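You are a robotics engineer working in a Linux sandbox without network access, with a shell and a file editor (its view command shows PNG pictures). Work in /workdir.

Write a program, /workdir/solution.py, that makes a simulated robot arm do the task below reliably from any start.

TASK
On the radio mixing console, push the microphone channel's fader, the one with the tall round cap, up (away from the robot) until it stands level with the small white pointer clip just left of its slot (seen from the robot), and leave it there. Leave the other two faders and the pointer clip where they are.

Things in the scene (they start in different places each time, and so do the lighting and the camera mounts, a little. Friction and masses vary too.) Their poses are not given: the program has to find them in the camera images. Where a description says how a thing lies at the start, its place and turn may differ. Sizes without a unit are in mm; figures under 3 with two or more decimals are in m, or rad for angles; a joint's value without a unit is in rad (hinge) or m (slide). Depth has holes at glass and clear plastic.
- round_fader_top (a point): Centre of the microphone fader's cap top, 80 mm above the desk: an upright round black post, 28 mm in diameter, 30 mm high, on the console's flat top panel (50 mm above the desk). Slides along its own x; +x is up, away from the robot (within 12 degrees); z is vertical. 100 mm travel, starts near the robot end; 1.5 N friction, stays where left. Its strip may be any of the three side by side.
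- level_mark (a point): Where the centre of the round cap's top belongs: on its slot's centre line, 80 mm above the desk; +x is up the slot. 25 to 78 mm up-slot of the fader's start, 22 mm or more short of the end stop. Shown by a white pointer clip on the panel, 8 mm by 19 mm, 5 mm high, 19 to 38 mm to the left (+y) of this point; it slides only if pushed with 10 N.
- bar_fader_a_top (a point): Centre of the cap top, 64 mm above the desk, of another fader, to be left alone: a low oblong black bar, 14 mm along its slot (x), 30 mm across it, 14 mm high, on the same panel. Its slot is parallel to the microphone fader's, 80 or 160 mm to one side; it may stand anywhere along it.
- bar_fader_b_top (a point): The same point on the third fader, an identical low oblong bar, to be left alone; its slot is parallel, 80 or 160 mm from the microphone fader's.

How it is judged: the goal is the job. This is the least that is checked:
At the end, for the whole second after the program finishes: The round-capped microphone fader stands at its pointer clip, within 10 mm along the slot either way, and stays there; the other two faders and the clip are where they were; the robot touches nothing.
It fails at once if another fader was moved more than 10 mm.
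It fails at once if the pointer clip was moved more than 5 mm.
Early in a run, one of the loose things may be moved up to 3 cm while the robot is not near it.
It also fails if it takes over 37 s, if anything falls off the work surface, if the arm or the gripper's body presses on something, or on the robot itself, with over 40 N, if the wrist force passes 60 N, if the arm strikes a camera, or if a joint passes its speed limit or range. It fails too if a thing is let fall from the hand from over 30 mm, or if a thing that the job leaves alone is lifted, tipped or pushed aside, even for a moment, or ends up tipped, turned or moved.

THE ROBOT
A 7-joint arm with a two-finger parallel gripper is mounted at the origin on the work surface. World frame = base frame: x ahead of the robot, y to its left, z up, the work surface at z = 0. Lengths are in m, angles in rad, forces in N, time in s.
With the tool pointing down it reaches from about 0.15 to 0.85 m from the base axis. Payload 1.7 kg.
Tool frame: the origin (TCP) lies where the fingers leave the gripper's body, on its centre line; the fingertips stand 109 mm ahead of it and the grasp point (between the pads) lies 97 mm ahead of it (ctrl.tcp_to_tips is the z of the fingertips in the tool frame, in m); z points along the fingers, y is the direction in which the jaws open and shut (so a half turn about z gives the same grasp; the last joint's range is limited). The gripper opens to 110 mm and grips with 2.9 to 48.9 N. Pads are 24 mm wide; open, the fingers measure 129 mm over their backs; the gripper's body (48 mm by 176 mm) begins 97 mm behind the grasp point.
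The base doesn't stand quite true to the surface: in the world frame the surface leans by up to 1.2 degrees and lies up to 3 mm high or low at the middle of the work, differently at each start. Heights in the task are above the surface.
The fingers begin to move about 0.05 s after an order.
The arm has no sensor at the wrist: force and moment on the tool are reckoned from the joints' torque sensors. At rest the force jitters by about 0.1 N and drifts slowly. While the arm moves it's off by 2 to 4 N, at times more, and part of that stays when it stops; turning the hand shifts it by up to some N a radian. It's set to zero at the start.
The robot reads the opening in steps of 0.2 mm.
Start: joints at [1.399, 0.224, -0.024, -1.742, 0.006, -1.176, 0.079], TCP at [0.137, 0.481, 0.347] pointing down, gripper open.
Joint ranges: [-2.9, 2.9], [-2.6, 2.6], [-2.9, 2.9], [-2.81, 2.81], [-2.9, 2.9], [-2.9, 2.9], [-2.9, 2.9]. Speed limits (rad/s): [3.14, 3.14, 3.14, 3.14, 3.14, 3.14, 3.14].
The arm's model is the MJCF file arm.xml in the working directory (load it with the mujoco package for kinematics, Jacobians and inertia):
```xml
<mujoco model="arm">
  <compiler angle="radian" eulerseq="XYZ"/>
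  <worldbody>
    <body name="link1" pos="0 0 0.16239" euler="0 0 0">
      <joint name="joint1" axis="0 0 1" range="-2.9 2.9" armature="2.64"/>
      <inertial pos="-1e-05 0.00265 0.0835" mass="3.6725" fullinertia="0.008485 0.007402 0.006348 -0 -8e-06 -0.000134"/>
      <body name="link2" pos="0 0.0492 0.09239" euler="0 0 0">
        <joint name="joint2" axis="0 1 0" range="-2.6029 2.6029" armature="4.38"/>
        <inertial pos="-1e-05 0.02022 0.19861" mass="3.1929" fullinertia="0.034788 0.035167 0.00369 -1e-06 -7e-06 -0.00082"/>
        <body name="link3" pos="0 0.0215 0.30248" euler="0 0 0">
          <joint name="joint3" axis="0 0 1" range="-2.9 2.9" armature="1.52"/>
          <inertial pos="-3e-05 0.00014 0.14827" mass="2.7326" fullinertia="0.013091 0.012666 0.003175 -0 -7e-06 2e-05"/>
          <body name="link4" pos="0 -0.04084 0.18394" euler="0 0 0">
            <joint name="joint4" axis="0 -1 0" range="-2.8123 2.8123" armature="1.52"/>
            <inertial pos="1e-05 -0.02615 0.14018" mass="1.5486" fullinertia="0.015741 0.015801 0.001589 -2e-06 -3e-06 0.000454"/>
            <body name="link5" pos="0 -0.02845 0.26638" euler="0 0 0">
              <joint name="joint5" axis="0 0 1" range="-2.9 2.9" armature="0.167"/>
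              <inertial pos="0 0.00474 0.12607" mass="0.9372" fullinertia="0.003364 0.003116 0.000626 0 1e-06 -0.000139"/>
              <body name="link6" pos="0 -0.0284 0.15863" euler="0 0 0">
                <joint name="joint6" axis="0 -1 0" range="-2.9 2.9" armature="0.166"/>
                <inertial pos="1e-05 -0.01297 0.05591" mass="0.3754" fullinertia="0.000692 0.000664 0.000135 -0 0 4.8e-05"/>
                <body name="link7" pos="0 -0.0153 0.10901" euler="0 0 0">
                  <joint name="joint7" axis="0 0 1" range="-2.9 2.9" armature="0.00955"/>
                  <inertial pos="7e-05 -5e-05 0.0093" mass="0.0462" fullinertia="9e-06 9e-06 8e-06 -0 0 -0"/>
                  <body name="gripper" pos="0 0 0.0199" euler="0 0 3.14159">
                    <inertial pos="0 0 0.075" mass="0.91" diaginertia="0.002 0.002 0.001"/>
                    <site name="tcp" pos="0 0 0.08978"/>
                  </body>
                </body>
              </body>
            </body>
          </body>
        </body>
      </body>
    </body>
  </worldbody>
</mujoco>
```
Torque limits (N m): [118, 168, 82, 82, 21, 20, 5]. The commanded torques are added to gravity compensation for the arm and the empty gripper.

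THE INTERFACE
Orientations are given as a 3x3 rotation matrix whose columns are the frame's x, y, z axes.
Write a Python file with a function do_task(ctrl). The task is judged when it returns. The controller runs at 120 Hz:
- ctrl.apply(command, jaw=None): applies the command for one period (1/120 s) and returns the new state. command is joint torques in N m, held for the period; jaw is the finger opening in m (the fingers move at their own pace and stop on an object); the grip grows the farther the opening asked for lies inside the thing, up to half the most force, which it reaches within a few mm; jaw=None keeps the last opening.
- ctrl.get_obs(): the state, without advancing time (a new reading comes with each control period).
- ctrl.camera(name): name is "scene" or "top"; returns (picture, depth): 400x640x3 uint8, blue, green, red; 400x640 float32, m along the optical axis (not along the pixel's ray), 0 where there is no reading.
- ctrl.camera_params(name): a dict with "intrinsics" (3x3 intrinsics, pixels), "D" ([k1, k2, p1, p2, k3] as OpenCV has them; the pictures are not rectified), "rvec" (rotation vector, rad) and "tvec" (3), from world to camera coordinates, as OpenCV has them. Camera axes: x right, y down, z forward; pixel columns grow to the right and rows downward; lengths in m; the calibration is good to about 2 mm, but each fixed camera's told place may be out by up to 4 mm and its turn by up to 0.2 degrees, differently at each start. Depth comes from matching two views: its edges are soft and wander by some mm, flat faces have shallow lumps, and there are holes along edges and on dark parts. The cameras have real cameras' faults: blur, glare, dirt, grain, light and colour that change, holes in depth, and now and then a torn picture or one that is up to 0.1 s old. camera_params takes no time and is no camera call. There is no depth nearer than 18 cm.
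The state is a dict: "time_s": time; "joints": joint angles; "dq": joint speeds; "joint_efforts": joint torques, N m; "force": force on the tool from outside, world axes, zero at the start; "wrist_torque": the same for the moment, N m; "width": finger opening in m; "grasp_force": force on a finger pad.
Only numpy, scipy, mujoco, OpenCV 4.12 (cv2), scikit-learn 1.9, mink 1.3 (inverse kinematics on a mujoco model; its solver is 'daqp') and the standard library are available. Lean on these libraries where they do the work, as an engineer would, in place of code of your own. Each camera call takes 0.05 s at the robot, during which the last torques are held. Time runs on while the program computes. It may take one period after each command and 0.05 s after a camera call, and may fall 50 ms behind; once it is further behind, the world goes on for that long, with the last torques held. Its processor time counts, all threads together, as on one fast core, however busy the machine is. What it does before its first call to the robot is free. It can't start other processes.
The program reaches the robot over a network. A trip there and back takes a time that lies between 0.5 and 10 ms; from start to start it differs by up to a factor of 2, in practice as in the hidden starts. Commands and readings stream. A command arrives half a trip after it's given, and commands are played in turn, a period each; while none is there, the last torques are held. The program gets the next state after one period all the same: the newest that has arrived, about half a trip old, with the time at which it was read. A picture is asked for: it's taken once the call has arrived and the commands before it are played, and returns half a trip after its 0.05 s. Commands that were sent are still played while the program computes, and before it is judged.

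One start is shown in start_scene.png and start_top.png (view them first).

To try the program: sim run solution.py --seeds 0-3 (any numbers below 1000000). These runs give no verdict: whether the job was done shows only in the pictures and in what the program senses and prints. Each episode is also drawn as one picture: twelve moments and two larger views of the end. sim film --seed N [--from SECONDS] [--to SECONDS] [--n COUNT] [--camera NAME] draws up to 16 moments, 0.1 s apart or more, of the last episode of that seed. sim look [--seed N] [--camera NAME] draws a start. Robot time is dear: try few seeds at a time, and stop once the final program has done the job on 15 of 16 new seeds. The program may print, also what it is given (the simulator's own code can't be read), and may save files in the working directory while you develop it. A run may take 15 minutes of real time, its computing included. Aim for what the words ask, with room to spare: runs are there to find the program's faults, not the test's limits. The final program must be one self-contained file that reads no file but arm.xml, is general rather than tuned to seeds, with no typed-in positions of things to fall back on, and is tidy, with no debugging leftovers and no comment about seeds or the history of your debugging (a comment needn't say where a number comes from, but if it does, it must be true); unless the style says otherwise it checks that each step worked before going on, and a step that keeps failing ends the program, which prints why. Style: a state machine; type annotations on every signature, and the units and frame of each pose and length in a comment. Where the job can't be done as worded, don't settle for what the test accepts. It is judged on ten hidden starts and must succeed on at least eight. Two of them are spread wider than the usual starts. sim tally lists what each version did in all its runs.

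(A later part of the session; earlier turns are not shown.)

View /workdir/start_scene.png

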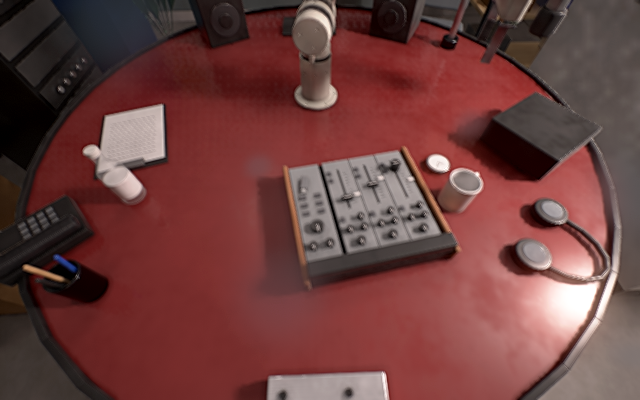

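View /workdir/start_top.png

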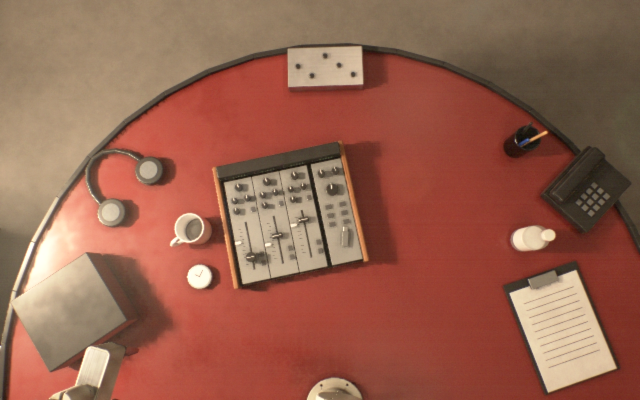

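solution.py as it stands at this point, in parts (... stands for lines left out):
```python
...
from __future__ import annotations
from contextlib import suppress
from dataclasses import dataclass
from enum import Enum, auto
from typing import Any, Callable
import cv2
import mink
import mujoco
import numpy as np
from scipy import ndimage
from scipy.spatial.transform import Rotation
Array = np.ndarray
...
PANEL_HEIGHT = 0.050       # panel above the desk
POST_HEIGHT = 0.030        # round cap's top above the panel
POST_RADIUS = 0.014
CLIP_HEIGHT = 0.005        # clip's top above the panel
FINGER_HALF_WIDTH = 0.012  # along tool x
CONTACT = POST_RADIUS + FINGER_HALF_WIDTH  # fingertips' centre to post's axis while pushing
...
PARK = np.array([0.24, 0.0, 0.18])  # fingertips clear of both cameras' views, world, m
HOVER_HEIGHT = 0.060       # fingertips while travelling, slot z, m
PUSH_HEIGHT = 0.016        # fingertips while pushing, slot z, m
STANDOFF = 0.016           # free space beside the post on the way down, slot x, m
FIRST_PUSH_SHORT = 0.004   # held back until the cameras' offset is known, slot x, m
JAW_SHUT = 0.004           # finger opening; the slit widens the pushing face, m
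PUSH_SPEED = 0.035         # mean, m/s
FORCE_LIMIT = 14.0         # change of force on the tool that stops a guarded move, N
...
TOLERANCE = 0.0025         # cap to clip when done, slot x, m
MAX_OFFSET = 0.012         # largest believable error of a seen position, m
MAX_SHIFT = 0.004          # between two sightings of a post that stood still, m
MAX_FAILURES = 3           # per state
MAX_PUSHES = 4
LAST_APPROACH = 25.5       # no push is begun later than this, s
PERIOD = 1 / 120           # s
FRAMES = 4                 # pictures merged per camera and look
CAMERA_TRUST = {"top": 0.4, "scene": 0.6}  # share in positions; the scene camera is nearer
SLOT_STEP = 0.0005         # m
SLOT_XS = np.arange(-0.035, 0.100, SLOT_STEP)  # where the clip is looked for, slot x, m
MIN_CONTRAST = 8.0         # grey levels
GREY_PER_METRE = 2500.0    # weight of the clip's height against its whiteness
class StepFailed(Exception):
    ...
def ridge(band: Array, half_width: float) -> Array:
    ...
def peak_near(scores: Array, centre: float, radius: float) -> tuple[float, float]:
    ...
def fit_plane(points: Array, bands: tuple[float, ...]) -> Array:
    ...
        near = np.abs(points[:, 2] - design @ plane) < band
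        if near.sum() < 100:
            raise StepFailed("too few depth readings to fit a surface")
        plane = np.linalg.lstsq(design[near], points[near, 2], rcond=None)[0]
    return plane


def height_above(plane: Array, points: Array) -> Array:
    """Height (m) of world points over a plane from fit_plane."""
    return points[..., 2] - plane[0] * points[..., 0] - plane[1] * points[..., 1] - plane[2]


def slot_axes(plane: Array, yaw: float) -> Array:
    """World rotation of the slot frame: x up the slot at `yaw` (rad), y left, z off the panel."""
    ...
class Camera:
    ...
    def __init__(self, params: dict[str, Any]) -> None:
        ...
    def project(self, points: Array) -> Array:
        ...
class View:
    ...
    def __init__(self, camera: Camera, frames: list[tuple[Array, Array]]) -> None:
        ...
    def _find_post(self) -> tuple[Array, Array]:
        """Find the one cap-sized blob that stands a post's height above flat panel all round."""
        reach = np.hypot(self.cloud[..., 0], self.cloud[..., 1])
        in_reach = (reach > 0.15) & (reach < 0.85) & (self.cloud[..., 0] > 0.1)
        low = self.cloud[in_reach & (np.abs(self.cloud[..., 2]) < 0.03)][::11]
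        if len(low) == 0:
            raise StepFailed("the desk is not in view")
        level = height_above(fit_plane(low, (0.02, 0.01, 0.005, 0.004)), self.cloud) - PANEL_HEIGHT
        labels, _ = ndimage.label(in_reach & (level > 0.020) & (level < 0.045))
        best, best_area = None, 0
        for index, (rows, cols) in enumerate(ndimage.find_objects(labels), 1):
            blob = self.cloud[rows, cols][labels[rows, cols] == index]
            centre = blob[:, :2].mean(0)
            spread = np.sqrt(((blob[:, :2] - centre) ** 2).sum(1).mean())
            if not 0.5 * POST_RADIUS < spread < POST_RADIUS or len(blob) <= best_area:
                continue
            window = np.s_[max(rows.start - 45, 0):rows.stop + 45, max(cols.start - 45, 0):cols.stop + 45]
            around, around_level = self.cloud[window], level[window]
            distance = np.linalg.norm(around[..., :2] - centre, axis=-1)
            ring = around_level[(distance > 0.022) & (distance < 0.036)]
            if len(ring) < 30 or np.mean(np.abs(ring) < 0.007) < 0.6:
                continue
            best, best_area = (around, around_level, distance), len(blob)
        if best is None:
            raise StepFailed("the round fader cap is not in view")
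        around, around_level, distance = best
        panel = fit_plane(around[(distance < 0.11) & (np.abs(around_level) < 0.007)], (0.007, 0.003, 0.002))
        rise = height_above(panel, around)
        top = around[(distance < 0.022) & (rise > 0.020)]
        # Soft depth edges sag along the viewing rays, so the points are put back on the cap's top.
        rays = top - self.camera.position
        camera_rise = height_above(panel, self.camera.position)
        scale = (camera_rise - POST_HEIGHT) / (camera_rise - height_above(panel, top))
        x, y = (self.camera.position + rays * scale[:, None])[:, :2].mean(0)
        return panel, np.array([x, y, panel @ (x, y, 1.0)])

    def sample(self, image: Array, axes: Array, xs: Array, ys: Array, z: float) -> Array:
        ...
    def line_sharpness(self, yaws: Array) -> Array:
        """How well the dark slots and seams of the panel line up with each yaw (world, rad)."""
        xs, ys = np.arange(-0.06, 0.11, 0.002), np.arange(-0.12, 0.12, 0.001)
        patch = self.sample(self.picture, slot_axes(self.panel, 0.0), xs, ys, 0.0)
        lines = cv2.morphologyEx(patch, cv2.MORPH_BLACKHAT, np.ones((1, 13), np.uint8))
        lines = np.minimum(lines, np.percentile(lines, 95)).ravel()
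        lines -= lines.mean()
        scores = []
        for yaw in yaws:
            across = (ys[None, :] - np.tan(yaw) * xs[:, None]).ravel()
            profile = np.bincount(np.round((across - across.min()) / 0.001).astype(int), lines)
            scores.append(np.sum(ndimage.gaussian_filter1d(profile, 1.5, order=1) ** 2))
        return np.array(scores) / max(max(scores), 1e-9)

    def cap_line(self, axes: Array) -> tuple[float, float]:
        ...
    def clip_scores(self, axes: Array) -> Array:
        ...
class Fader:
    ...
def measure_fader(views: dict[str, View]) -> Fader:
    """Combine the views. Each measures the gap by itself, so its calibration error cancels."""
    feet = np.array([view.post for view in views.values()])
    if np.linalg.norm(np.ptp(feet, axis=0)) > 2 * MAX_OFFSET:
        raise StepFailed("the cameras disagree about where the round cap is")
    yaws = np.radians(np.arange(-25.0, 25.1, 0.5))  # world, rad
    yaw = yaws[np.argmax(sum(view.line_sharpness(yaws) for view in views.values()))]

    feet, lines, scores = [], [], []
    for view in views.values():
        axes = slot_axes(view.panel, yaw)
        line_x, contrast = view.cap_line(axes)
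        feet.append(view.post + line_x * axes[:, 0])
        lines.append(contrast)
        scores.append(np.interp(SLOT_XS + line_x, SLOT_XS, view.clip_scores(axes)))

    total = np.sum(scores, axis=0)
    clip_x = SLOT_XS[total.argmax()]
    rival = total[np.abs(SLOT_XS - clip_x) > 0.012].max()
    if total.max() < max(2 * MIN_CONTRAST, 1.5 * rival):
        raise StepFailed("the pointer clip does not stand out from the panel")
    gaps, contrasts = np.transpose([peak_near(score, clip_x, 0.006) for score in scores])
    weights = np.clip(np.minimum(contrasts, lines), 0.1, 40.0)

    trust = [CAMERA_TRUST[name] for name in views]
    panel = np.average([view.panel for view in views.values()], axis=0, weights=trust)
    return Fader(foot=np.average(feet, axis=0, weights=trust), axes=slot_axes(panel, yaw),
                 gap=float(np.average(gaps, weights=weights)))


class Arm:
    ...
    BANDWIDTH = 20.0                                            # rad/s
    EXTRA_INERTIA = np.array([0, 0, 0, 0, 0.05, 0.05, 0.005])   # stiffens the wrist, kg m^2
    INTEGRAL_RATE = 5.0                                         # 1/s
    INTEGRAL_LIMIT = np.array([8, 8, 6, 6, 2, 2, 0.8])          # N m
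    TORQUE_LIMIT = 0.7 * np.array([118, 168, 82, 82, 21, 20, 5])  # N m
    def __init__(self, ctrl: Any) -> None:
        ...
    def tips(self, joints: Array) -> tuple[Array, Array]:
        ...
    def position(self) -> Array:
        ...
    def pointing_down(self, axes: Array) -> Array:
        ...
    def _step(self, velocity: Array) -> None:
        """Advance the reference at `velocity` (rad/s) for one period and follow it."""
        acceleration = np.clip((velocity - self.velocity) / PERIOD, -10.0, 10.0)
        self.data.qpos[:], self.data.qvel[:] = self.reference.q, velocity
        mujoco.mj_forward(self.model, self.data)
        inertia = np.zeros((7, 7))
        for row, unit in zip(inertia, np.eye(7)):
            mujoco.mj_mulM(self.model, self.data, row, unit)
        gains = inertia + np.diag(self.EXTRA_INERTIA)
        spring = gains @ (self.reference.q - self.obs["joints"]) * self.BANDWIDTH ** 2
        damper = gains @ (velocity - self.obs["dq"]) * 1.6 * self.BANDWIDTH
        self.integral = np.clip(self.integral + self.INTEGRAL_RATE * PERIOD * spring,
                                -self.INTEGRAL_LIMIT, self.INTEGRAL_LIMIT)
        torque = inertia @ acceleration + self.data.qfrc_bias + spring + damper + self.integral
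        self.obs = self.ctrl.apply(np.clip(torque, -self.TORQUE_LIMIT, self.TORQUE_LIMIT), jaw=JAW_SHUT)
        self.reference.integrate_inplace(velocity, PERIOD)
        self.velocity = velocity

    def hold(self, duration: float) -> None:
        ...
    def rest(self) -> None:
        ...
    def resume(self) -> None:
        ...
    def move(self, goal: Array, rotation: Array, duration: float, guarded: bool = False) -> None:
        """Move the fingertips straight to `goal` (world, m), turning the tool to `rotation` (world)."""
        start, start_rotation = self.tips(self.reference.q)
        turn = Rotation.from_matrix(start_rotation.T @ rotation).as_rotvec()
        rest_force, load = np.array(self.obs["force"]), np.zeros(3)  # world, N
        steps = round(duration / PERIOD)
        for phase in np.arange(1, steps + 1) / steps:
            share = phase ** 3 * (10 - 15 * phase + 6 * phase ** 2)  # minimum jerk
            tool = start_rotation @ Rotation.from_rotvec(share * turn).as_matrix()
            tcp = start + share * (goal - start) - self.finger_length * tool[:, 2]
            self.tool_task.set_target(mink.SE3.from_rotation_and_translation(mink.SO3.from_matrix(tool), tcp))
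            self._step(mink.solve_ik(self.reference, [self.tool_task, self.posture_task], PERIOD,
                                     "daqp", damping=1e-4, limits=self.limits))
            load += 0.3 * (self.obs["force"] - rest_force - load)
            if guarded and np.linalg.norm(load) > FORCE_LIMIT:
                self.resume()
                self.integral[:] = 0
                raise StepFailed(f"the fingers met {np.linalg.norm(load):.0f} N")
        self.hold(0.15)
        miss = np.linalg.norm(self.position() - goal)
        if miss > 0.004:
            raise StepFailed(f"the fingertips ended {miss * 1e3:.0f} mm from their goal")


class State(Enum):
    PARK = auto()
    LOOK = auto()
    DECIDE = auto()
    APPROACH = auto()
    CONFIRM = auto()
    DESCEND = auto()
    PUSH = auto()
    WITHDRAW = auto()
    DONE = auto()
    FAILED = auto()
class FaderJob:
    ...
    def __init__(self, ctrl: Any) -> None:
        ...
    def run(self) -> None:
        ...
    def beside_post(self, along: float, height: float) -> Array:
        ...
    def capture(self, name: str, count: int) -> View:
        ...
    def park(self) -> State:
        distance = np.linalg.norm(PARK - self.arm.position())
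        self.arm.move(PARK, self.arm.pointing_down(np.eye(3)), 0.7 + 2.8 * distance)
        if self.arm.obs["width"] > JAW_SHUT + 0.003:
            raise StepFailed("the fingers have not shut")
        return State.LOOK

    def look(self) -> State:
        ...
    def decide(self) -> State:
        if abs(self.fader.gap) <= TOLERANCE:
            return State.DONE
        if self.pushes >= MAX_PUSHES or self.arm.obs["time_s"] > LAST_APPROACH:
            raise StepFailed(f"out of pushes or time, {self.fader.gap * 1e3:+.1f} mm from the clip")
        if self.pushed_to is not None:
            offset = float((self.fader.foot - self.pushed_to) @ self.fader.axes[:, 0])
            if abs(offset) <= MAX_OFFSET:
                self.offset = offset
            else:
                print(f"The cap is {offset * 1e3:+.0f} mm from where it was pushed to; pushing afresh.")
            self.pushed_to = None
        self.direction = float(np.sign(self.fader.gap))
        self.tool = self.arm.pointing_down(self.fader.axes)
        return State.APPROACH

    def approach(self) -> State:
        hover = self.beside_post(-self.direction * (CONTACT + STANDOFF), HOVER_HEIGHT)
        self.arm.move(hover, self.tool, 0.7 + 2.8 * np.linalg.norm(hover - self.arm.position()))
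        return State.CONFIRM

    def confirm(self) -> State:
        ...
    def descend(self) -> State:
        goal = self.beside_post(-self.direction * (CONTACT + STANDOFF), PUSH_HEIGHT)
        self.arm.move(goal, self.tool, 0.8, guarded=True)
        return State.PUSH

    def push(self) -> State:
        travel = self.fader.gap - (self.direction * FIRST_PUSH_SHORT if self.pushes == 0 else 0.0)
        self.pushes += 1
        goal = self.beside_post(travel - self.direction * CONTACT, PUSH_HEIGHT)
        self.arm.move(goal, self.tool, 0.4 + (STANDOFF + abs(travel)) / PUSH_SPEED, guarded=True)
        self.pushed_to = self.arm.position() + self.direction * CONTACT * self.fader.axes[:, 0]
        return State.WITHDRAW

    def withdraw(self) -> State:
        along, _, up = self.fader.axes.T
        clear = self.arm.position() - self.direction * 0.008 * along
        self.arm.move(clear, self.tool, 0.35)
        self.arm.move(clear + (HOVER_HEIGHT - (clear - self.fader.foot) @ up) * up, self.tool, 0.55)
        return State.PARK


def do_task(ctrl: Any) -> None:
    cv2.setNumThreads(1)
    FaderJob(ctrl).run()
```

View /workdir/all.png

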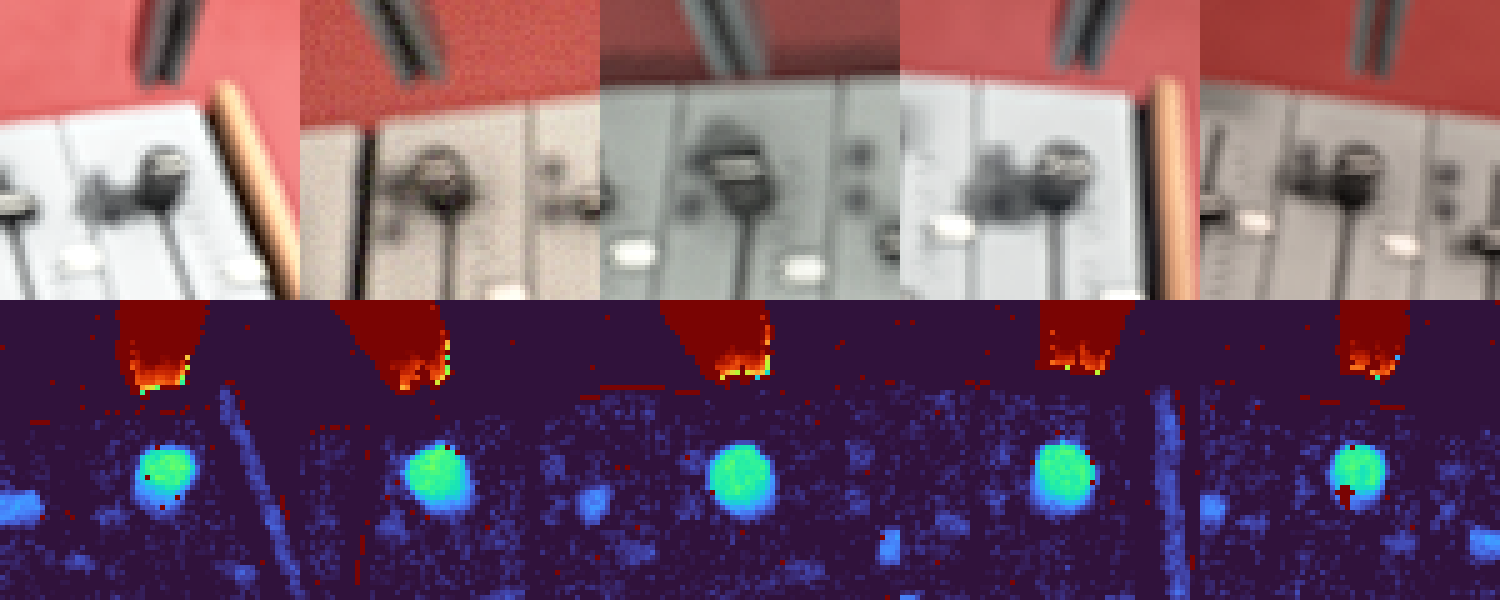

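```bash
cd /workdir; python - <<'E'
s=open('solution.py').read()
def rep(a,b):
    global s
    assert s.count(a)==1,a
    s=s.replace(a,b)
rep("""            distance = np.linalg.norm(around[..., :2] - centre, axis=-1)
""","""            distance = np.linalg.norm(around[..., :2] - centre, axis=-1)
            distance[around_level > 0.045] = np.inf  # the hand may be hovering here
""")
rep("""        for row, unit in zip(inertia, np.eye(7)):
            mujoco.mj_mulM(self.model, self.data, row, unit)
""","""        mujoco.mj_fullM(self.model, self.data, inertia)
""")
open('solution.py','w').write(s)
E
cat > tm.py <<'E'
import pickle,glob,sys,types
src=open('solution.py').read().replace("            best, best_area = (","            ST.append((spread*1e3,len(blob),len(ring),np.mean(np.abs(ring) < 0.007)))\n            best, best_area = (")
S=types.ModuleType('S');sys.modules['S']=S;S.ST=[];exec(src,S.__dict__)
import numpy as np;np.set_printoptions(suppress=True,precision=2)
n=0
for f in sorted(glob.glob('data/r_*')):
    d=pickle.load(open(f,'rb'));C=[S.Camera(p) for p in d['p'].values()]
    V=[S.View(min(C,key=lambda c:np.linalg.norm(c.position-p)),fr) for p,fr in d['caps']];n+=len(V)
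    if len(d['caps'][2][1])==2: print('shift',np.linalg.norm(V[1].post-V[2].post)*1e3)
for f in glob.glob('data/s*.pkl'):
    d=pickle.load(open(f,'rb'))
    for k in('top','scene'): S.View(S.Camera(d[k+'_p']),d[k]);n+=1
A=np.array(S.ST);print(n,len(A),A.min(0),A.max(0))
E
python tm.py
```

```text
shift 0.0964500334001263
shift 0.5315740560211829
shift 0.4714225464697167
shift 0.6955876414510446
shift 0.9763667696853642
71 71 [  7.77  48.   221.     0.94] [ 11.06 129.   389.     1.  ]
```

```bash
cd /workdir; sed -i 's/if not 0.5 \* POST_RADIUS/if not 0.4 * POST_RADIUS/' solution.py; (cat dbg.py; echo "S.FIRST_PUSH_SHORT=-0.012") > dbg_over.py; sim run dbg_over.py --seeds 5,7
cat > tb.py <<'E'
import pickle,glob
from solution import *
T=[]
for f in sorted(glob.glob('data/r_*')):
    d=pickle.load(open(f,'rb'));c=Camera(d['p']['top']);a=View(c,d['caps'][0][1]);b=View(c,d['caps'][-2][1]);b.post=a.post;A=d['fs'][0][1]
    xs=np.arange(.13,-.04,-.0008);ys=np.arange(.22,-.2,-.0008)
    p,q=[v.sample(v.picture,A,xs,ys,.005) for v in(a,b)];q=(q-q.mean())/q.std()*p.std()+p.mean()
    T.append(np.dstack([p,p,q]).clip(0,255).astype(np.uint8))
cv2.imwrite('all.png',np.vstack([np.hstack(T[i:i+2]) for i in range(0,8,2)]))
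E
python tb.py
```

View /workdir/all.png

```text
seed 5: ran (21.22 s, 0.05 s of it while the program computed)
  peaks (forces smoothed over 0.04 s; joint_speed as a share of its limit): {'wrist_N': 2.59, 'joint_speed': 0.37}
  printed:
       foot [540.9 -45.1  49.1] yaw -5.0 top 61.5 scene 63.0 2.7 s: the clip is +62.3 mm up-slot of the cap
       foot [614.4 -51.2  48.8] yaw -5.0 top -12.5 scene -10.5 12.0 s: the clip is -11.5 mm up-slot of the cap
       foot [604.8 -50.5  48.8] yaw -5.0 top -2.0 scene -1.5 19.9 s: the clip is -1.7 mm up-slot of the cap
    Done: the fader stands at its clip.
seed 7: ran (21.61 s, 0.07 s of it while the program computed)
  peaks (forces smoothed over 0.04 s; joint_speed as a share of its limit): {'wrist_N': 2.38, 'joint_speed': 0.37}
  printed:
       foot [567.5  51.3  52.7] yaw -5.0 top 65.5 scene 64.5 2.7 s: the clip is +65.2 mm up-slot of the cap
       foot [643.1  44.5  53.4] yaw -5.0 top -10.0 scene -11.0 12.2 s: the clip is -10.5 mm up-slot of the cap
       foot [634.9  45.5  53.4] yaw -5.0 top -2.0 scene -2.5 20.3 s: the clip is -2.2 mm up-slot of the cap
    Done: the fader stands at its clip.
seed 5 drawn, picture: /workdir/pics/film_24_5.png
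seed 7 drawn, picture: /workdir/pics/film_24_7.png
2 run
```

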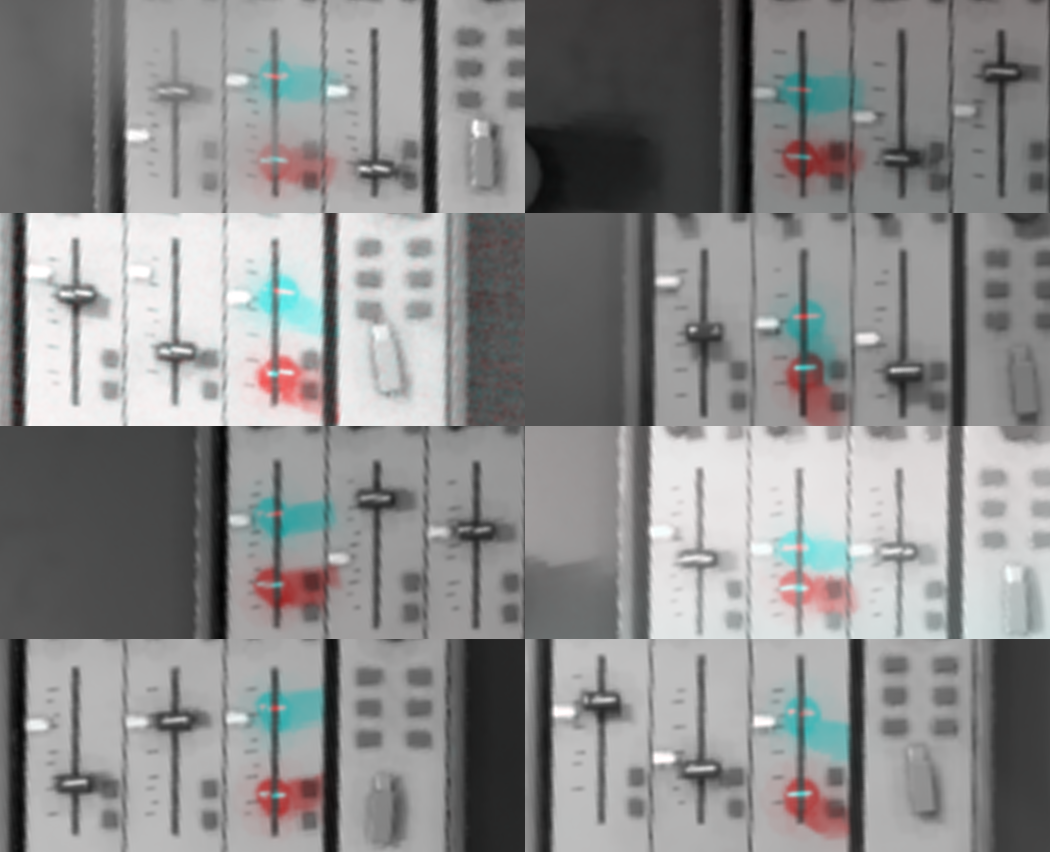

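```bash
cd /workdir; python - <<'E'
s=open('solution.py').read()
s=s.replace("class State(Enum):\n","class State(Enum):\n    \"\"\"The steps of the job, in their usual order.\"\"\"\n\n")
s=s.replace("height_above(plane: Array, points: Array) -> Array:\n    \"\"\"Height (m) of world points","height_above(plane: Array, points: Array) -> Array:\n    \"\"\"Height (m) of points (world, m)")
s=s.replace("        best, best_area = None, 0\n","        # All lengths below are in m: `level` along world z from the panel, the rest in world x and y.\n        best, best_area = None, 0\n")
s=s.replace("        xs, ys = np.arange(-0.06, 0.11, 0.002), np.arange(-0.12, 0.12, 0.001)\n","        xs, ys = np.arange(-0.06, 0.11, 0.002), np.arange(-0.12, 0.12, 0.001)  # from the post, world, m\n")
s=s.replace("    feet = np.array([view.post for view in views.values()])\n    if np.linalg.norm(np.ptp(feet, axis=0))","    posts = np.array([view.post for view in views.values()])  # world, m\n    if np.linalg.norm(np.ptp(posts, axis=0))")
for n,d in dict(run="Run to DONE or FAILED; a state that fails MAX_FAILURES times ends the job.",park="Move out of the cameras' way, shutting the fingers.",look="Measure the fader with whichever cameras show it.",decide="Finish, or plan a push, learning the cameras' offset from the last one.",approach="Hover beside the post, on the side it is to be pushed from.",descend="Lower the fingertips to the post's upper half.",push="Slide the post along its slot; the next look checks the result.",withdraw="Back away from the post, then rise to hovering height.").items():
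    for r in("None","State"):
        a=f"    def {n}(self) -> {r}:\n";s=s.replace(a,a+f'        """{d}"""\n')
s=s.replace("self.arm.position())\n        self.arm.move(PARK","self.arm.position())  # m\n        self.arm.move(PARK")
s=s.replace("        self.arm.move(hover, self.tool, 0.7 + 2.8 * np.linalg.norm(hover - self.arm.position()))\n","        self.arm.travel(hover, self.tool)\n")
s=s.replace("        distance = np.linalg.norm(PARK - self.arm.position())  # m\n        self.arm.move(PARK, self.arm.pointing_down(np.eye(3)), 0.7 + 2.8 * distance)\n","        self.arm.travel(PARK, self.arm.pointing_down(np.eye(3)))\n")
s=s.replace("""from their goal")
""","""from their goal")

    def travel(self, goal: Array, rotation: Array) -> None:
        \"\"\"Move through free space to `goal` (world, m) in a time that suits the distance.\"\"\"
        self.move(goal, rotation, 0.7 + 2.8 * np.linalg.norm(goal - self.position()))
""")
s=s.replace("STANDOFF), HOVER_HEIGHT)\n","STANDOFF), HOVER_HEIGHT)  # world, m\n").replace("STANDOFF), PUSH_HEIGHT)\n","STANDOFF), PUSH_HEIGHT)  # world, m\n").replace("CONTACT, PUSH_HEIGHT)\n","CONTACT, PUSH_HEIGHT)  # world, m\n").replace("0.008 * along\n","0.008 * along  # world, m\n").replace("== 0 else 0.0)\n","== 0 else 0.0)  # slot x, m\n").replace("* tool[:, 2]\n","* tool[:, 2]  # world, m\n").replace("self.fader.axes[:, 0])\n            if abs","self.fader.axes[:, 0])  # slot x, m\n            if abs")
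s=s.replace("def do_task(ctrl: Any) -> None:\n","def do_task(ctrl: Any) -> None:\n    \"\"\"Set the microphone fader to its pointer clip.\"\"\"\n")
open('solution.py','w').write(s)
E
sed -n '225,500p' solution.py; sim run solution.py --seeds 100-107
```

```text
def measure_fader(views: dict[str, View]) -> Fader:
    """Combine the views. Each measures the gap by itself, so its calibration error cancels."""
    posts = np.array([view.post for view in views.values()])  # world, m
    if np.linalg.norm(np.ptp(posts, axis=0)) > 2 * MAX_OFFSET:
        raise StepFailed("the cameras disagree about where the round cap is")
    yaws = np.radians(np.arange(-25.0, 25.1, 0.5))  # world, rad
    yaw = yaws[np.argmax(sum(view.line_sharpness(yaws) for view in views.values()))]

    feet, lines, scores = [], [], []
    for view in views.values():
        axes = slot_axes(view.panel, yaw)
        line_x, contrast = view.cap_line(axes)
        feet.append(view.post + line_x * axes[:, 0])
        lines.append(contrast)
        scores.append(np.interp(SLOT_XS + line_x, SLOT_XS, view.clip_scores(axes)))

    total = np.sum(scores, axis=0)
    clip_x = SLOT_XS[total.argmax()]
    rival = total[np.abs(SLOT_XS - clip_x) > 0.012].max()
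    if total.max() < max(2 * MIN_CONTRAST, 1.5 * rival):
        raise StepFailed("the pointer clip does not stand out from the panel")
    gaps, contrasts = np.transpose([peak_near(score, clip_x, 0.006) for score in scores])
    weights = np.clip(np.minimum(contrasts, lines), 0.1, 40.0)

    trust = [CAMERA_TRUST[name] for name in views]
    panel = np.average([view.panel for view in views.values()], axis=0, weights=trust)
    return Fader(foot=np.average(feet, axis=0, weights=trust), axes=slot_axes(panel, yaw),
                 gap=float(np.average(gaps, weights=weights)))


class Arm:
    """Straight fingertip moves: mink turns them into joint references, a torque PID follows."""

    BANDWIDTH = 20.0                                            # rad/s
    EXTRA_INERTIA = np.array([0, 0, 0, 0, 0.05, 0.05, 0.005])   # stiffens the wrist, kg m^2
    INTEGRAL_RATE = 5.0                                         # 1/s
    INTEGRAL_LIMIT = np.array([8, 8, 6, 6, 2, 2, 0.8])          # N m
    TORQUE_LIMIT = 0.7 * np.array([118, 168, 82, 82, 21, 20, 5])  # N m

    def __init__(self, ctrl: Any) -> None:
        self.ctrl = ctrl
        self.model = mujoco.MjModel.from_xml_path("arm.xml")
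        self.model.opt.gravity[:] = 0  # the robot compensates gravity itself
        self.data = mujoco.MjData(self.model)
        self.reference = mink.Configuration(self.model)
        self.tool_task = mink.FrameTask("tcp", "site", position_cost=1.0, orientation_cost=0.5)
        self.posture_task = mink.PostureTask(self.model, cost=[0, 0, 0.003, 0, 0.003, 0, 0])
        self.limits = [mink.ConfigurationLimit(self.model, min_distance_from_limits=0.05)]
        self.finger_length = float(ctrl.tcp_to_tips)  # tool z, m
        self.obs = ctrl.get_obs()
        self.reference.update(np.array(self.obs["joints"]))
        self.posture_task.set_target_from_configuration(self.reference)
        self.velocity = np.zeros(7)  # of the reference, rad/s
        self.integral = np.zeros(7)  # N m

    def tips(self, joints: Array) -> tuple[Array, Array]:
        """Fingertips' centre (world, m) and tool rotation (world) at `joints` (rad)."""
        self.data.qpos[:] = joints
        mujoco.mj_kinematics(self.model, self.data)
        site = self.data.site("tcp")
        rotation = site.xmat.reshape(3, 3).copy()
        return site.xpos + self.finger_length * rotation[:, 2], rotation

    def position(self) -> Array:
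        """Measured centre of the fingertips, world, m."""
        return self.tips(self.obs["joints"])[0]

    def pointing_down(self, axes: Array) -> Array:
        """Tool rotation (world) with z against `axes`' z and x along its x, the nearer way round."""
        present = self.tips(self.reference.q)[1]
        sign = 1.0 if present[:, 0] @ axes[:, 0] >= 0 else -1.0
        return axes * np.array([sign, -sign, -1.0])

    def _step(self, velocity: Array) -> None:
        """Advance the reference at `velocity` (rad/s) for one period and follow it."""
        acceleration = np.clip((velocity - self.velocity) / PERIOD, -10.0, 10.0)
        self.data.qpos[:], self.data.qvel[:] = self.reference.q, velocity
        mujoco.mj_forward(self.model, self.data)
        inertia = np.zeros((7, 7))
        mujoco.mj_fullM(self.model, self.data, inertia)
        gains = inertia + np.diag(self.EXTRA_INERTIA)
        spring = gains @ (self.reference.q - self.obs["joints"]) * self.BANDWIDTH ** 2
        damper = gains @ (velocity - self.obs["dq"]) * 1.6 * self.BANDWIDTH
        self.integral = np.clip(self.integral + self.INTEGRAL_RATE * PERIOD * spring,
                                -self.INTEGRAL_LIMIT, self.INTEGRAL_LIMIT)
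        torque = inertia @ acceleration + self.data.qfrc_bias + spring + damper + self.integral
        self.obs = self.ctrl.apply(np.clip(torque, -self.TORQUE_LIMIT, self.TORQUE_LIMIT), jaw=JAW_SHUT)
        self.reference.integrate_inplace(velocity, PERIOD)
        self.velocity = velocity

    def hold(self, duration: float) -> None:
        """Hold the reference still for `duration` (s)."""
        for _ in range(round(duration / PERIOD)):
            self._step(np.zeros(7))

    def rest(self) -> None:
        """Leave the still arm on gravity compensation, which is safe to hold while not stepping."""
        self.integral[:] = 0
        self.obs = self.ctrl.apply(np.zeros(7))

    def resume(self) -> None:
        """Restart the reference from where the arm is."""
        self.obs = self.ctrl.get_obs()
        self.reference.update(np.array(self.obs["joints"]))
        self.velocity = np.zeros(7)

    def move(self, goal: Array, rotation: Array, duration: float, guarded: bool = False) -> None:
        """Move the fingertips straight to `goal` (world, m), turning the tool to `rotation` (world)."""
        start, start_rotation = self.tips(self.reference.q)
        turn = Rotation.from_matrix(start_rotation.T @ rotation).as_rotvec()
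        rest_force, load = np.array(self.obs["force"]), np.zeros(3)  # world, N
        steps = round(duration / PERIOD)
        for phase in np.arange(1, steps + 1) / steps:
            share = phase ** 3 * (10 - 15 * phase + 6 * phase ** 2)  # minimum jerk
            tool = start_rotation @ Rotation.from_rotvec(share * turn).as_matrix()
            tcp = start + share * (goal - start) - self.finger_length * tool[:, 2]  # world, m
            self.tool_task.set_target(mink.SE3.from_rotation_and_translation(mink.SO3.from_matrix(tool), tcp))
            self._step(mink.solve_ik(self.reference, [self.tool_task, self.posture_task], PERIOD,
                                     "daqp", damping=1e-4, limits=self.limits))
            load += 0.3 * (self.obs["force"] - rest_force - load)
            if guarded and np.linalg.norm(load) > FORCE_LIMIT:
                self.resume()
                self.integral[:] = 0
                raise StepFailed(f"the fingers met {np.linalg.norm(load):.0f} N")
        self.hold(0.15)
        miss = np.linalg.norm(self.position() - goal)
        if miss > 0.004:
            raise StepFailed(f"the fingertips ended {miss * 1e3:.0f} mm from their goal")

    def travel(self, goal: Array, rotation: Array) -> None:
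        """Move through free space to `goal` (world, m) in a time that suits the distance."""
        self.move(goal, rotation, 0.7 + 2.8 * np.linalg.norm(goal - self.position()))


class State(Enum):
    """The steps of the job, in their usual order."""

    PARK = auto()
    LOOK = auto()
    DECIDE = auto()
    APPROACH = auto()
    CONFIRM = auto()
    DESCEND = auto()
    PUSH = auto()
    WITHDRAW = auto()
    DONE = auto()
    FAILED = auto()


class FaderJob:
    """The state machine. Each handler does its step, checks it and returns the next state."""

    views: dict[str, View]  # from the latest look
    fader: Fader            # from the latest look
    tool: Array             # tool rotation for pushing, world

    def __init__(self, ctrl: Any) -> None:
        self.ctrl = ctrl
        self.cameras = {name: Camera(ctrl.camera_params(name)) for name in CAMERA_TRUST}
        self.arm = Arm(ctrl)
        self.pushes = 0
        self.confirmed = False
        self.direction = 1.0                 # +1 pushes up the slot, -1 down
        self.offset = 0.0                    # seen less true position of the post, slot x, m
        self.pushed_to: Array | None = None  # post's axis by the arm's joints after a push, world, m
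        # For each state: its handler, and the state to go to if it fails.
        self.states: dict[State, tuple[Callable[[], State], State]] = {
            State.PARK: (self.park, State.PARK),
            State.LOOK: (self.look, State.LOOK),
            State.DECIDE: (self.decide, State.FAILED),
            State.APPROACH: (self.approach, State.PARK),
            State.CONFIRM: (self.confirm, State.PARK),
            State.DESCEND: (self.descend, State.WITHDRAW),
            State.PUSH: (self.push, State.WITHDRAW),
            State.WITHDRAW: (self.withdraw, State.WITHDRAW),
        }

    def run(self) -> None:
        """Run to DONE or FAILED; a state that fails MAX_FAILURES times ends the job."""
        state, failures = State.PARK, dict.fromkeys(State, 0)
        while state not in (State.DONE, State.FAILED):
            handler, recovery = self.states[state]
            try:
                state = handler()
            except StepFailed as reason:
                print(f"{state.name} failed: {reason}")
                failures[state] += 1
                if failures[state] < MAX_FAILURES:
                    state = recovery
                    continue
                if recovery is State.WITHDRAW:
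                    with suppress(StepFailed):
                        self.withdraw()
                state = State.FAILED
        self.arm.rest()
        print("Done: the fader stands at its clip." if state is State.DONE else "Gave up, for the reason above.")

    def beside_post(self, along: float, height: float) -> Array:
        """Fingertip position (world, m) at slot x = `along` and slot z = `height` (m)."""
        return self.fader.foot + self.fader.axes @ (along - self.offset, 0.0, height)

    def capture(self, name: str, count: int) -> View:
        """Take `count` frames with the arm at rest and find the post in them."""
        self.arm.rest()
        try:
            return View(self.cameras[name], [self.ctrl.camera(name) for _ in range(count)])
        finally:
            self.arm.resume()

    def park(self) -> State:
        """Move out of the cameras' way, shutting the fingers."""
        self.arm.travel(PARK, self.arm.pointing_down(np.eye(3)))
        if self.arm.obs["width"] > JAW_SHUT + 0.003:
            raise StepFailed("the fingers have not shut")
        return State.LOOK

    def look(self) -> State:
        """Measure the fader with whichever cameras show it."""
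        views = {}
        for name in self.cameras:
            try:
                views[name] = self.capture(name, FRAMES)
            except StepFailed as reason:
                print(f"{name} camera: {reason}")
        if not views:
            raise StepFailed("neither camera shows the round cap")
        self.views, self.fader = views, measure_fader(views)
        self.arm.resume()
        print(f"{self.arm.obs['time_s']:.1f} s: the clip is {self.fader.gap * 1e3:+.1f} mm up-slot of the cap")
        return State.DECIDE

    def decide(self) -> State:
        """Finish, or plan a push, learning the cameras' offset from the last one."""
        if abs(self.fader.gap) <= TOLERANCE:
            return State.DONE
        if self.pushes >= MAX_PUSHES or self.arm.obs["time_s"] > LAST_APPROACH:
            raise StepFailed(f"out of pushes or time, {self.fader.gap * 1e3:+.1f} mm from the clip")
        if self.pushed_to is not None:
            offset = float((self.fader.foot - self.pushed_to) @ self.fader.axes[:, 0])  # slot x, m
            if abs(offset) <= MAX_OFFSET:
                self.offset = offset
            else:
                print(f"The cap is {offset * 1e3:+.0f} mm from where it was pushed to; pushing afresh.")
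            self.pushed_to = None
        self.direction = float(np.sign(self.fader.gap))
        self.tool = self.arm.pointing_down(self.fader.axes)
        return State.APPROACH

    def approach(self) -> State:
        """Hover beside the post, on the side it is to be pushed from."""
        hover = self.beside_post(-self.direction * (CONTACT + STANDOFF), HOVER_HEIGHT)  # world, m
        self.arm.travel(hover, self.tool)
        return State.CONFIRM

    def confirm(self) -> State:
        """Before first going down, make sure that nothing was moved since the look."""
        if not self.confirmed and self.direction > 0 and "scene" in self.views:
            self.confirmed = True
            shift = np.linalg.norm(self.capture("scene", 2).post - self.views["scene"].post)
            if shift > MAX_SHIFT:
                raise StepFailed(f"the round cap has moved {shift * 1e3:.0f} mm since the look")
        return State.DESCEND

    def descend(self) -> State:
        """Lower the fingertips to the post's upper half."""
        goal = self.beside_post(-self.direction * (CONTACT + STANDOFF), PUSH_HEIGHT)  # world, m
        self.arm.move(goal, self.tool, 0.8, guarded=True)
        return State.PUSH

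    def push(self) -> State:
        """Slide the post along its slot; the next look checks the result."""
        travel = self.fader.gap - (self.direction * FIRST_PUSH_SHORT if self.pushes == 0 else 0.0)  # slot x, m
        self.pushes += 1
        goal = self.beside_post(travel - self.direction * CONTACT, PUSH_HEIGHT)  # world, m
        self.arm.move(goal, self.tool, 0.4 + (STANDOFF + abs(travel)) / PUSH_SPEED, guarded=True)
        self.pushed_to = self.arm.position() + self.direction * CONTACT * self.fader.axes[:, 0]
seed 100: ran (19.12 s)
  peaks (forces smoothed over 0.04 s; joint_speed as a share of its limit): {'wrist_N': 2.3, 'joint_speed': 0.37}
  printed:
    2.7 s: the clip is +45.4 mm up-slot of the cap
    10.8 s: the clip is +4.2 mm up-slot of the cap
    17.8 s: the clip is +1.2 mm up-slot of the cap
    Done: the fader stands at its clip.
seed 101: ran (19.96 s)
  peaks (forces smoothed over 0.04 s; joint_speed as a share of its limit): {'wrist_N': 2.82, 'joint_speed': 0.37}
  printed:
    2.7 s: the clip is +46.0 mm up-slot of the cap
    11.2 s: the clip is +3.3 mm up-slot of the cap
    18.6 s: the clip is +1.3 mm up-slot of the cap
    Done: the fader stands at its clip.
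seed 102: ran (19.77 s)
  peaks (forces smoothed over 0.04 s; joint_speed as a share of its limit): {'wrist_N': 2.39, 'joint_speed': 0.37}
  printed:
    2.7 s: the clip is +55.9 mm up-slot of the cap
    11.2 s: the clip is +5.6 mm up-slot of the cap
    18.5 s: the clip is +0.5 mm up-slot of the cap
    Done: the fader stands at its clip.
seed 103: ran (19.63 s)
  peaks (forces smoothed over 0.04 s; joint_speed as a share of its limit): {'wrist_N': 2.7, 'joint_speed': 0.37}
  printed:
    2.7 s: the clip is +48.5 mm up-slot of the cap
    11.1 s: the clip is +5.0 mm up-slot of the cap
    18.3 s: the clip is -0.2 mm up-slot of the cap
    Done: the fader stands at its clip.
seed 104: ran (19.45 s)
  peaks (forces smoothed over 0.04 s; joint_speed as a share of its limit): {'wrist_N': 2.68, 'joint_speed': 0.37}
  printed:
    2.7 s: the clip is +63.4 mm up-slot of the cap
    11.1 s: the clip is +6.5 mm up-slot of the cap
    18.1 s: the clip is +0.5 mm up-slot of the cap
    Done: the fader stands at its clip.
seed 105: ran (18.95 s)
  peaks (forces smoothed over 0.04 s; joint_speed as a share of its limit): {'wrist_N': 3.19, 'joint_speed': 0.37}
  printed:
    2.7 s: the clip is +53.5 mm up-slot of the cap
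    10.8 s: the clip is +4.0 mm up-slot of the cap
    17.6 s: the clip is +1.0 mm up-slot of the cap
    Done: the fader stands at its clip.
seed 106: ran (20.04 s)
  peaks (forces smoothed over 0.04 s; joint_speed as a share of its limit): {'wrist_N': 2.78, 'joint_speed': 0.37}
  printed:
    2.7 s: the clip is +57.4 mm up-slot of the cap
    11.4 s: the clip is +5.0 mm up-slot of the cap
    18.7 s: the clip is +1.5 mm up-slot of the cap
    Done: the fader stands at its clip.
seed 107: ran (11.67 s)
  peaks (forces smoothed over 0.04 s; joint_speed as a share of its limit): {'wrist_N': 2.31, 'joint_speed': 0.37}
  printed:
    2.7 s: the clip is +35.3 mm up-slot of the cap
    10.4 s: the clip is +2.5 mm up-slot of the cap
    Done: the fader stands at its clip.
seed 100 drawn, picture: /workdir/pics/film_32_100.png
seed 101 drawn, picture: /workdir/pics/film_32_101.png
seed 102 drawn, picture: /workdir/pics/film_32_102.png
seed 103 drawn, picture: /workdir/pics/film_32_103.png
seed 104 drawn, picture: /workdir/pics/film_32_104.png
seed 105 drawn, picture: /workdir/pics/film_32_105.png
seed 106 drawn, picture: /workdir/pics/film_32_106.png
seed 107 drawn, picture: /workdir/pics/film_32_107.png
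8 run
```

```bash
cd /workdir; sim run solution.py --seeds 108-115 | grep -v drawn; sim tally; python - <<'E'
import cv2,glob,numpy as np
T=[]
for s in range(100,116):
    im=cv2.imread(glob.glob(f'pics/film_*_{s}.png')[0])[675:,:600]
    c=cv2.resize(im[90:370,150:490],None,fx=1.45,fy=1.45,interpolation=cv2.INTER_CUBIC);cv2.putText(c,str(s),(5,25),0,.8,(0,255,255),2);T.append(c)
cv2.imwrite('all.png',np.vstack([np.hstack(T[i:i+4]) for i in range(0,16,4)]))
E
```

View /workdir/all.png

```text
seed 108: ran (19.13 s)
  peaks (forces smoothed over 0.04 s; joint_speed as a share of its limit): {'wrist_N': 2.35, 'joint_speed': 0.37}
  printed:
    2.7 s: the clip is +58.8 mm up-slot of the cap
    10.9 s: the clip is +7.8 mm up-slot of the cap
    17.8 s: the clip is +0.0 mm up-slot of the cap
    Done: the fader stands at its clip.
seed 109: ran (17.8 s)
  peaks (forces smoothed over 0.04 s; joint_speed as a share of its limit): {'wrist_N': 2.73, 'joint_speed': 0.37}
  printed:
    2.7 s: the clip is +30.7 mm up-slot of the cap
    9.9 s: the clip is +6.4 mm up-slot of the cap
    16.5 s: the clip is -0.4 mm up-slot of the cap
    Done: the fader stands at its clip.
seed 110: ran (18.67 s)
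  peaks (forces smoothed over 0.04 s; joint_speed as a share of its limit): {'wrist_N': 2.3, 'joint_speed': 0.37}
  printed:
    2.7 s: the clip is +51.5 mm up-slot of the cap
    10.5 s: the clip is +10.4 mm up-slot of the cap
    17.4 s: the clip is +0.1 mm up-slot of the cap
    Done: the fader stands at its clip.
seed 111: ran (19.36 s)
  peaks (forces smoothed over 0.04 s; joint_speed as a share of its limit): {'wrist_N': 2.57, 'joint_speed': 0.37}
  printed:
    2.7 s: the clip is +30.5 mm up-slot of the cap
    10.7 s: the clip is +7.2 mm up-slot of the cap
    18.1 s: the clip is +0.0 mm up-slot of the cap
    Done: the fader stands at its clip.
seed 112: ran (19.83 s)
  peaks (forces smoothed over 0.04 s; joint_speed as a share of its limit): {'wrist_N': 2.64, 'joint_speed': 0.37}
  printed:
    2.7 s: the clip is +49.0 mm up-slot of the cap
    11.2 s: the clip is +3.4 mm up-slot of the cap
    18.5 s: the clip is +1.1 mm up-slot of the cap
    Done: the fader stands at its clip.
seed 113: ran (19.15 s)
  peaks (forces smoothed over 0.04 s; joint_speed as a share of its limit): {'wrist_N': 2.77, 'joint_speed': 0.37}
  printed:
    2.7 s: the clip is +39.0 mm up-slot of the cap
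    10.7 s: the clip is +2.8 mm up-slot of the cap
    17.8 s: the clip is +0.3 mm up-slot of the cap
    Done: the fader stands at its clip.
seed 114: ran (19.52 s)
  peaks (forces smoothed over 0.04 s; joint_speed as a share of its limit): {'wrist_N': 2.68, 'joint_speed': 0.37}
  printed:
    2.7 s: the clip is +39.7 mm up-slot of the cap
    10.8 s: the clip is +7.0 mm up-slot of the cap
    18.2 s: the clip is -0.9 mm up-slot of the cap
    Done: the fader stands at its clip.
seed 115: ran (12.07 s)
  peaks (forces smoothed over 0.04 s; joint_speed as a share of its limit): {'wrist_N': 2.08, 'joint_speed': 0.37}
  printed:
    2.7 s: the clip is +48.2 mm up-slot of the cap
    10.8 s: the clip is +2.3 mm up-slot of the cap
    Done: the fader stands at its clip.
8 run
version 1, grab.py: 4 runs, on seeds 0-3; peak wrist force 0 N, highest fall 0 mm, largest shift of a thing to be left alone 0 mm
version 2, grab.py: 12 runs, on seeds 0-11; peak wrist force 0 N, highest fall 0 mm, largest shift of a thing to be left alone 0 mm
version 3, dbg.py: 6 runs, on seeds 0-1,4,8-9,11; peak wrist force 3 N, highest fall 0 mm, largest shift of a thing to be left alone 0 mm
version 4, dbg_over.py: 2 runs, on seeds 5,7; peak wrist force 3 N, highest fall 0 mm, largest shift of a thing to be left alone 0 mm
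version 5, solution.py as it stands: 16 runs, on seeds 100-115; peak wrist force 3 N, highest fall 0 mm, largest shift of a thing to be left alone 0 mm
```

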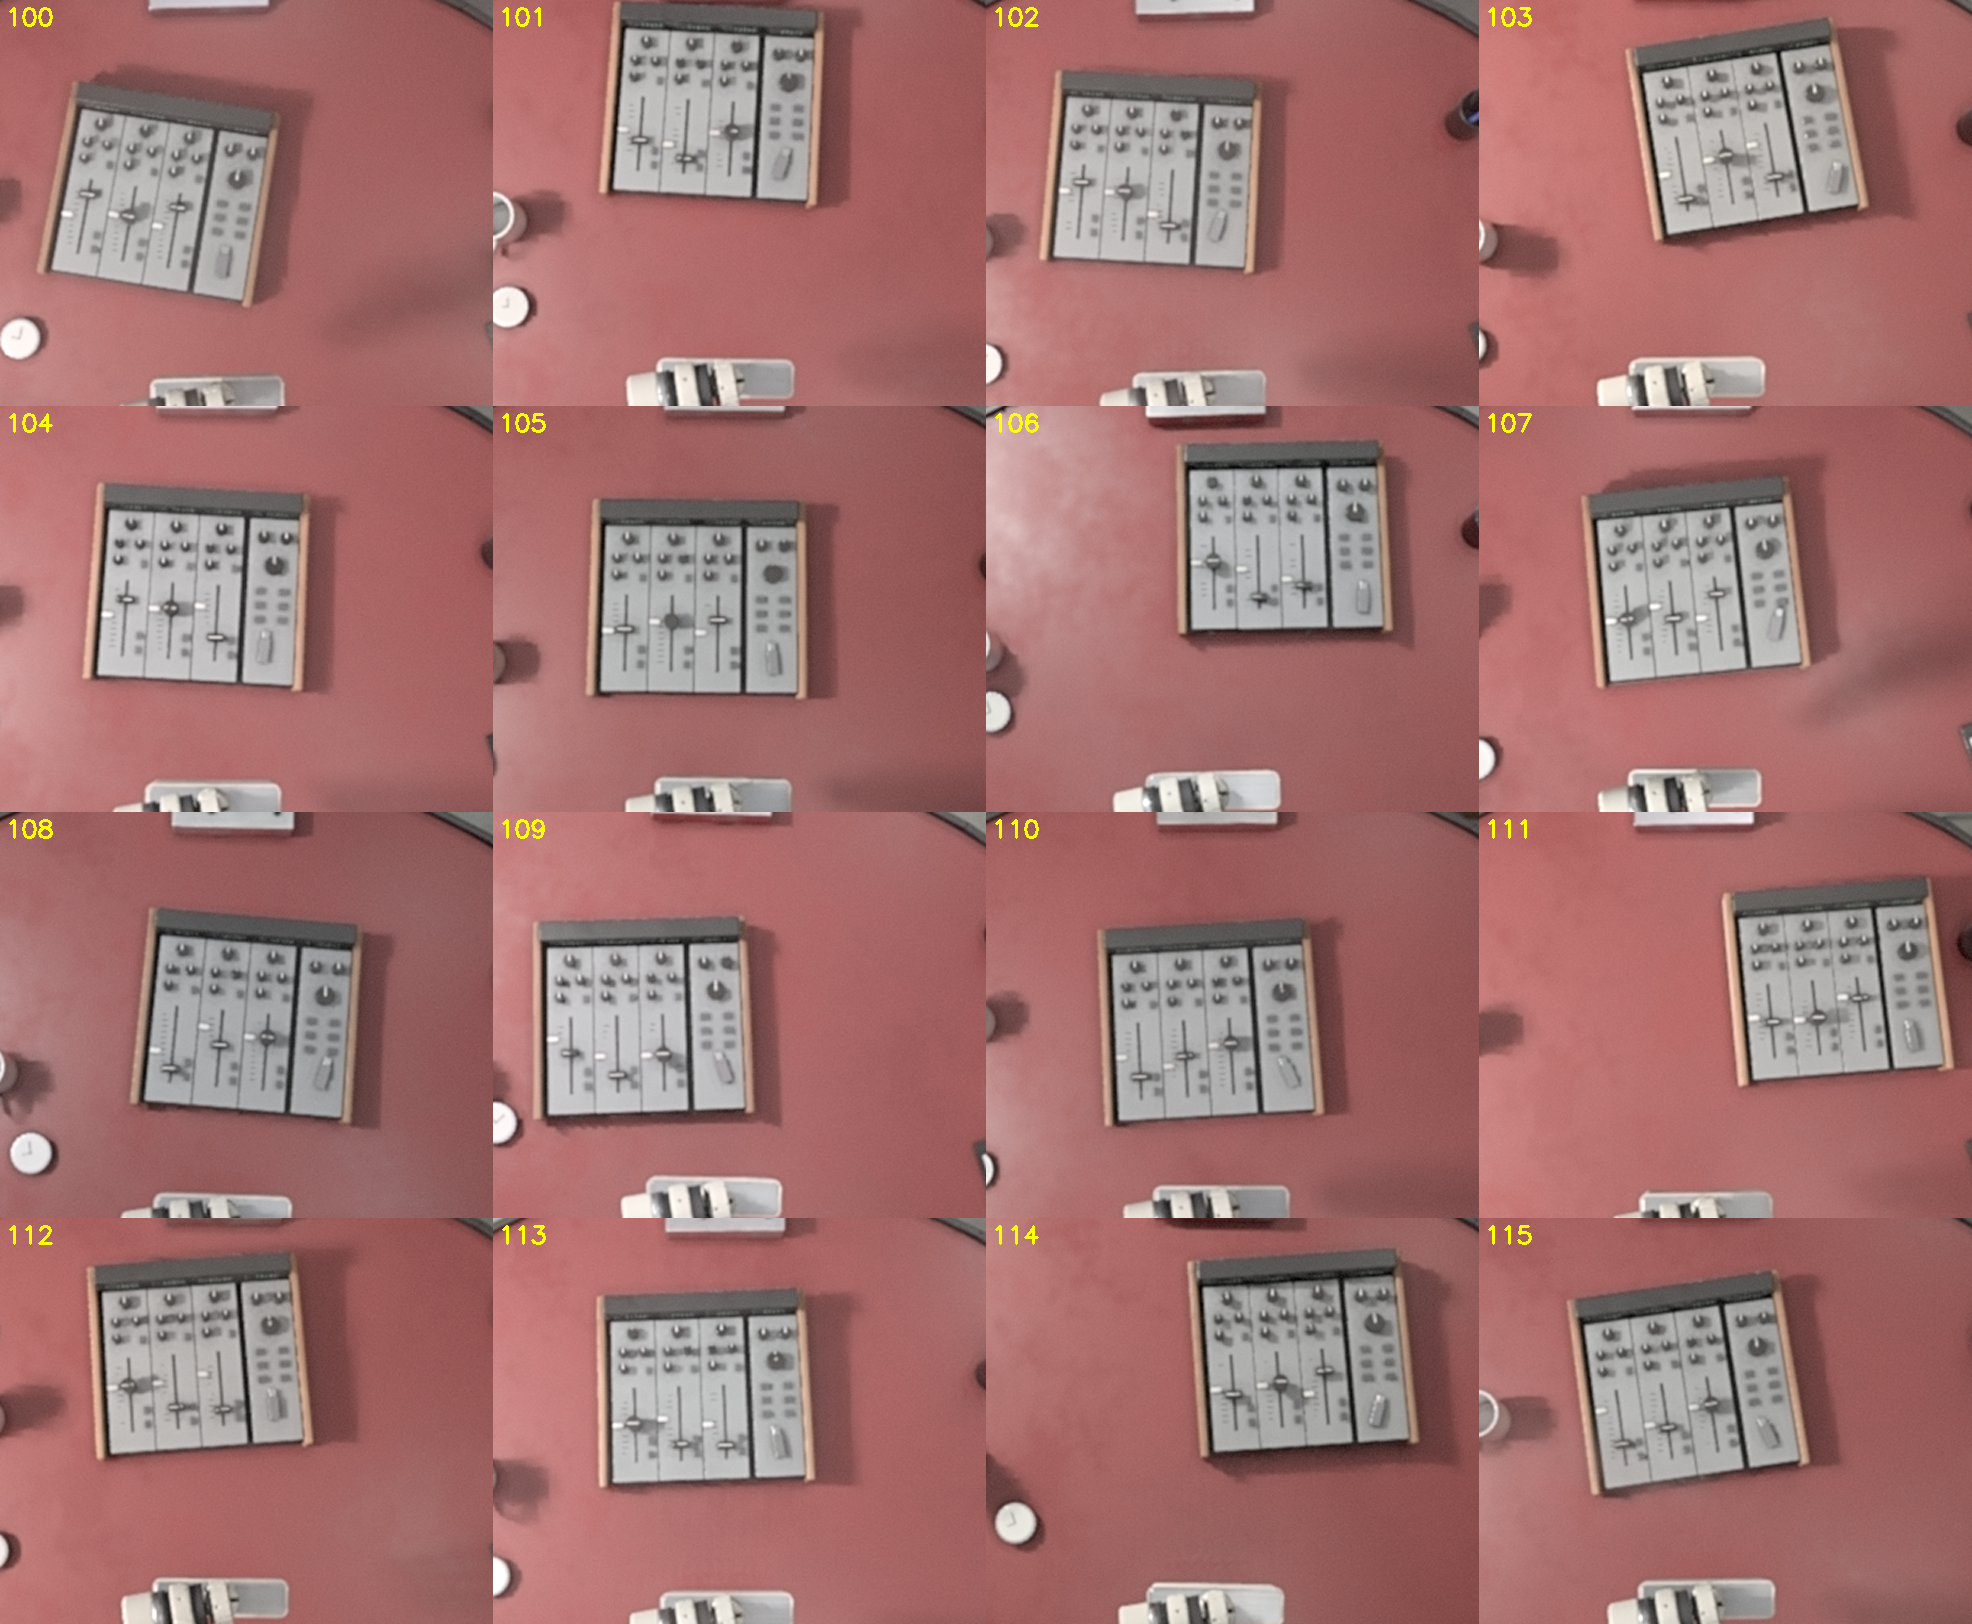

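```bash
cd /workdir; rm -rf data __pycache__ all.png all2.png dbg.py dbg_over.py grab.py head.txt tail.txt pl.py tb.py tc.py tm.py tv.py tv2.py view.py view2.py view3.py vis.py; ls
```

```text
arm.xml
pics
solution.py
start_scene.png
start_top.png
```

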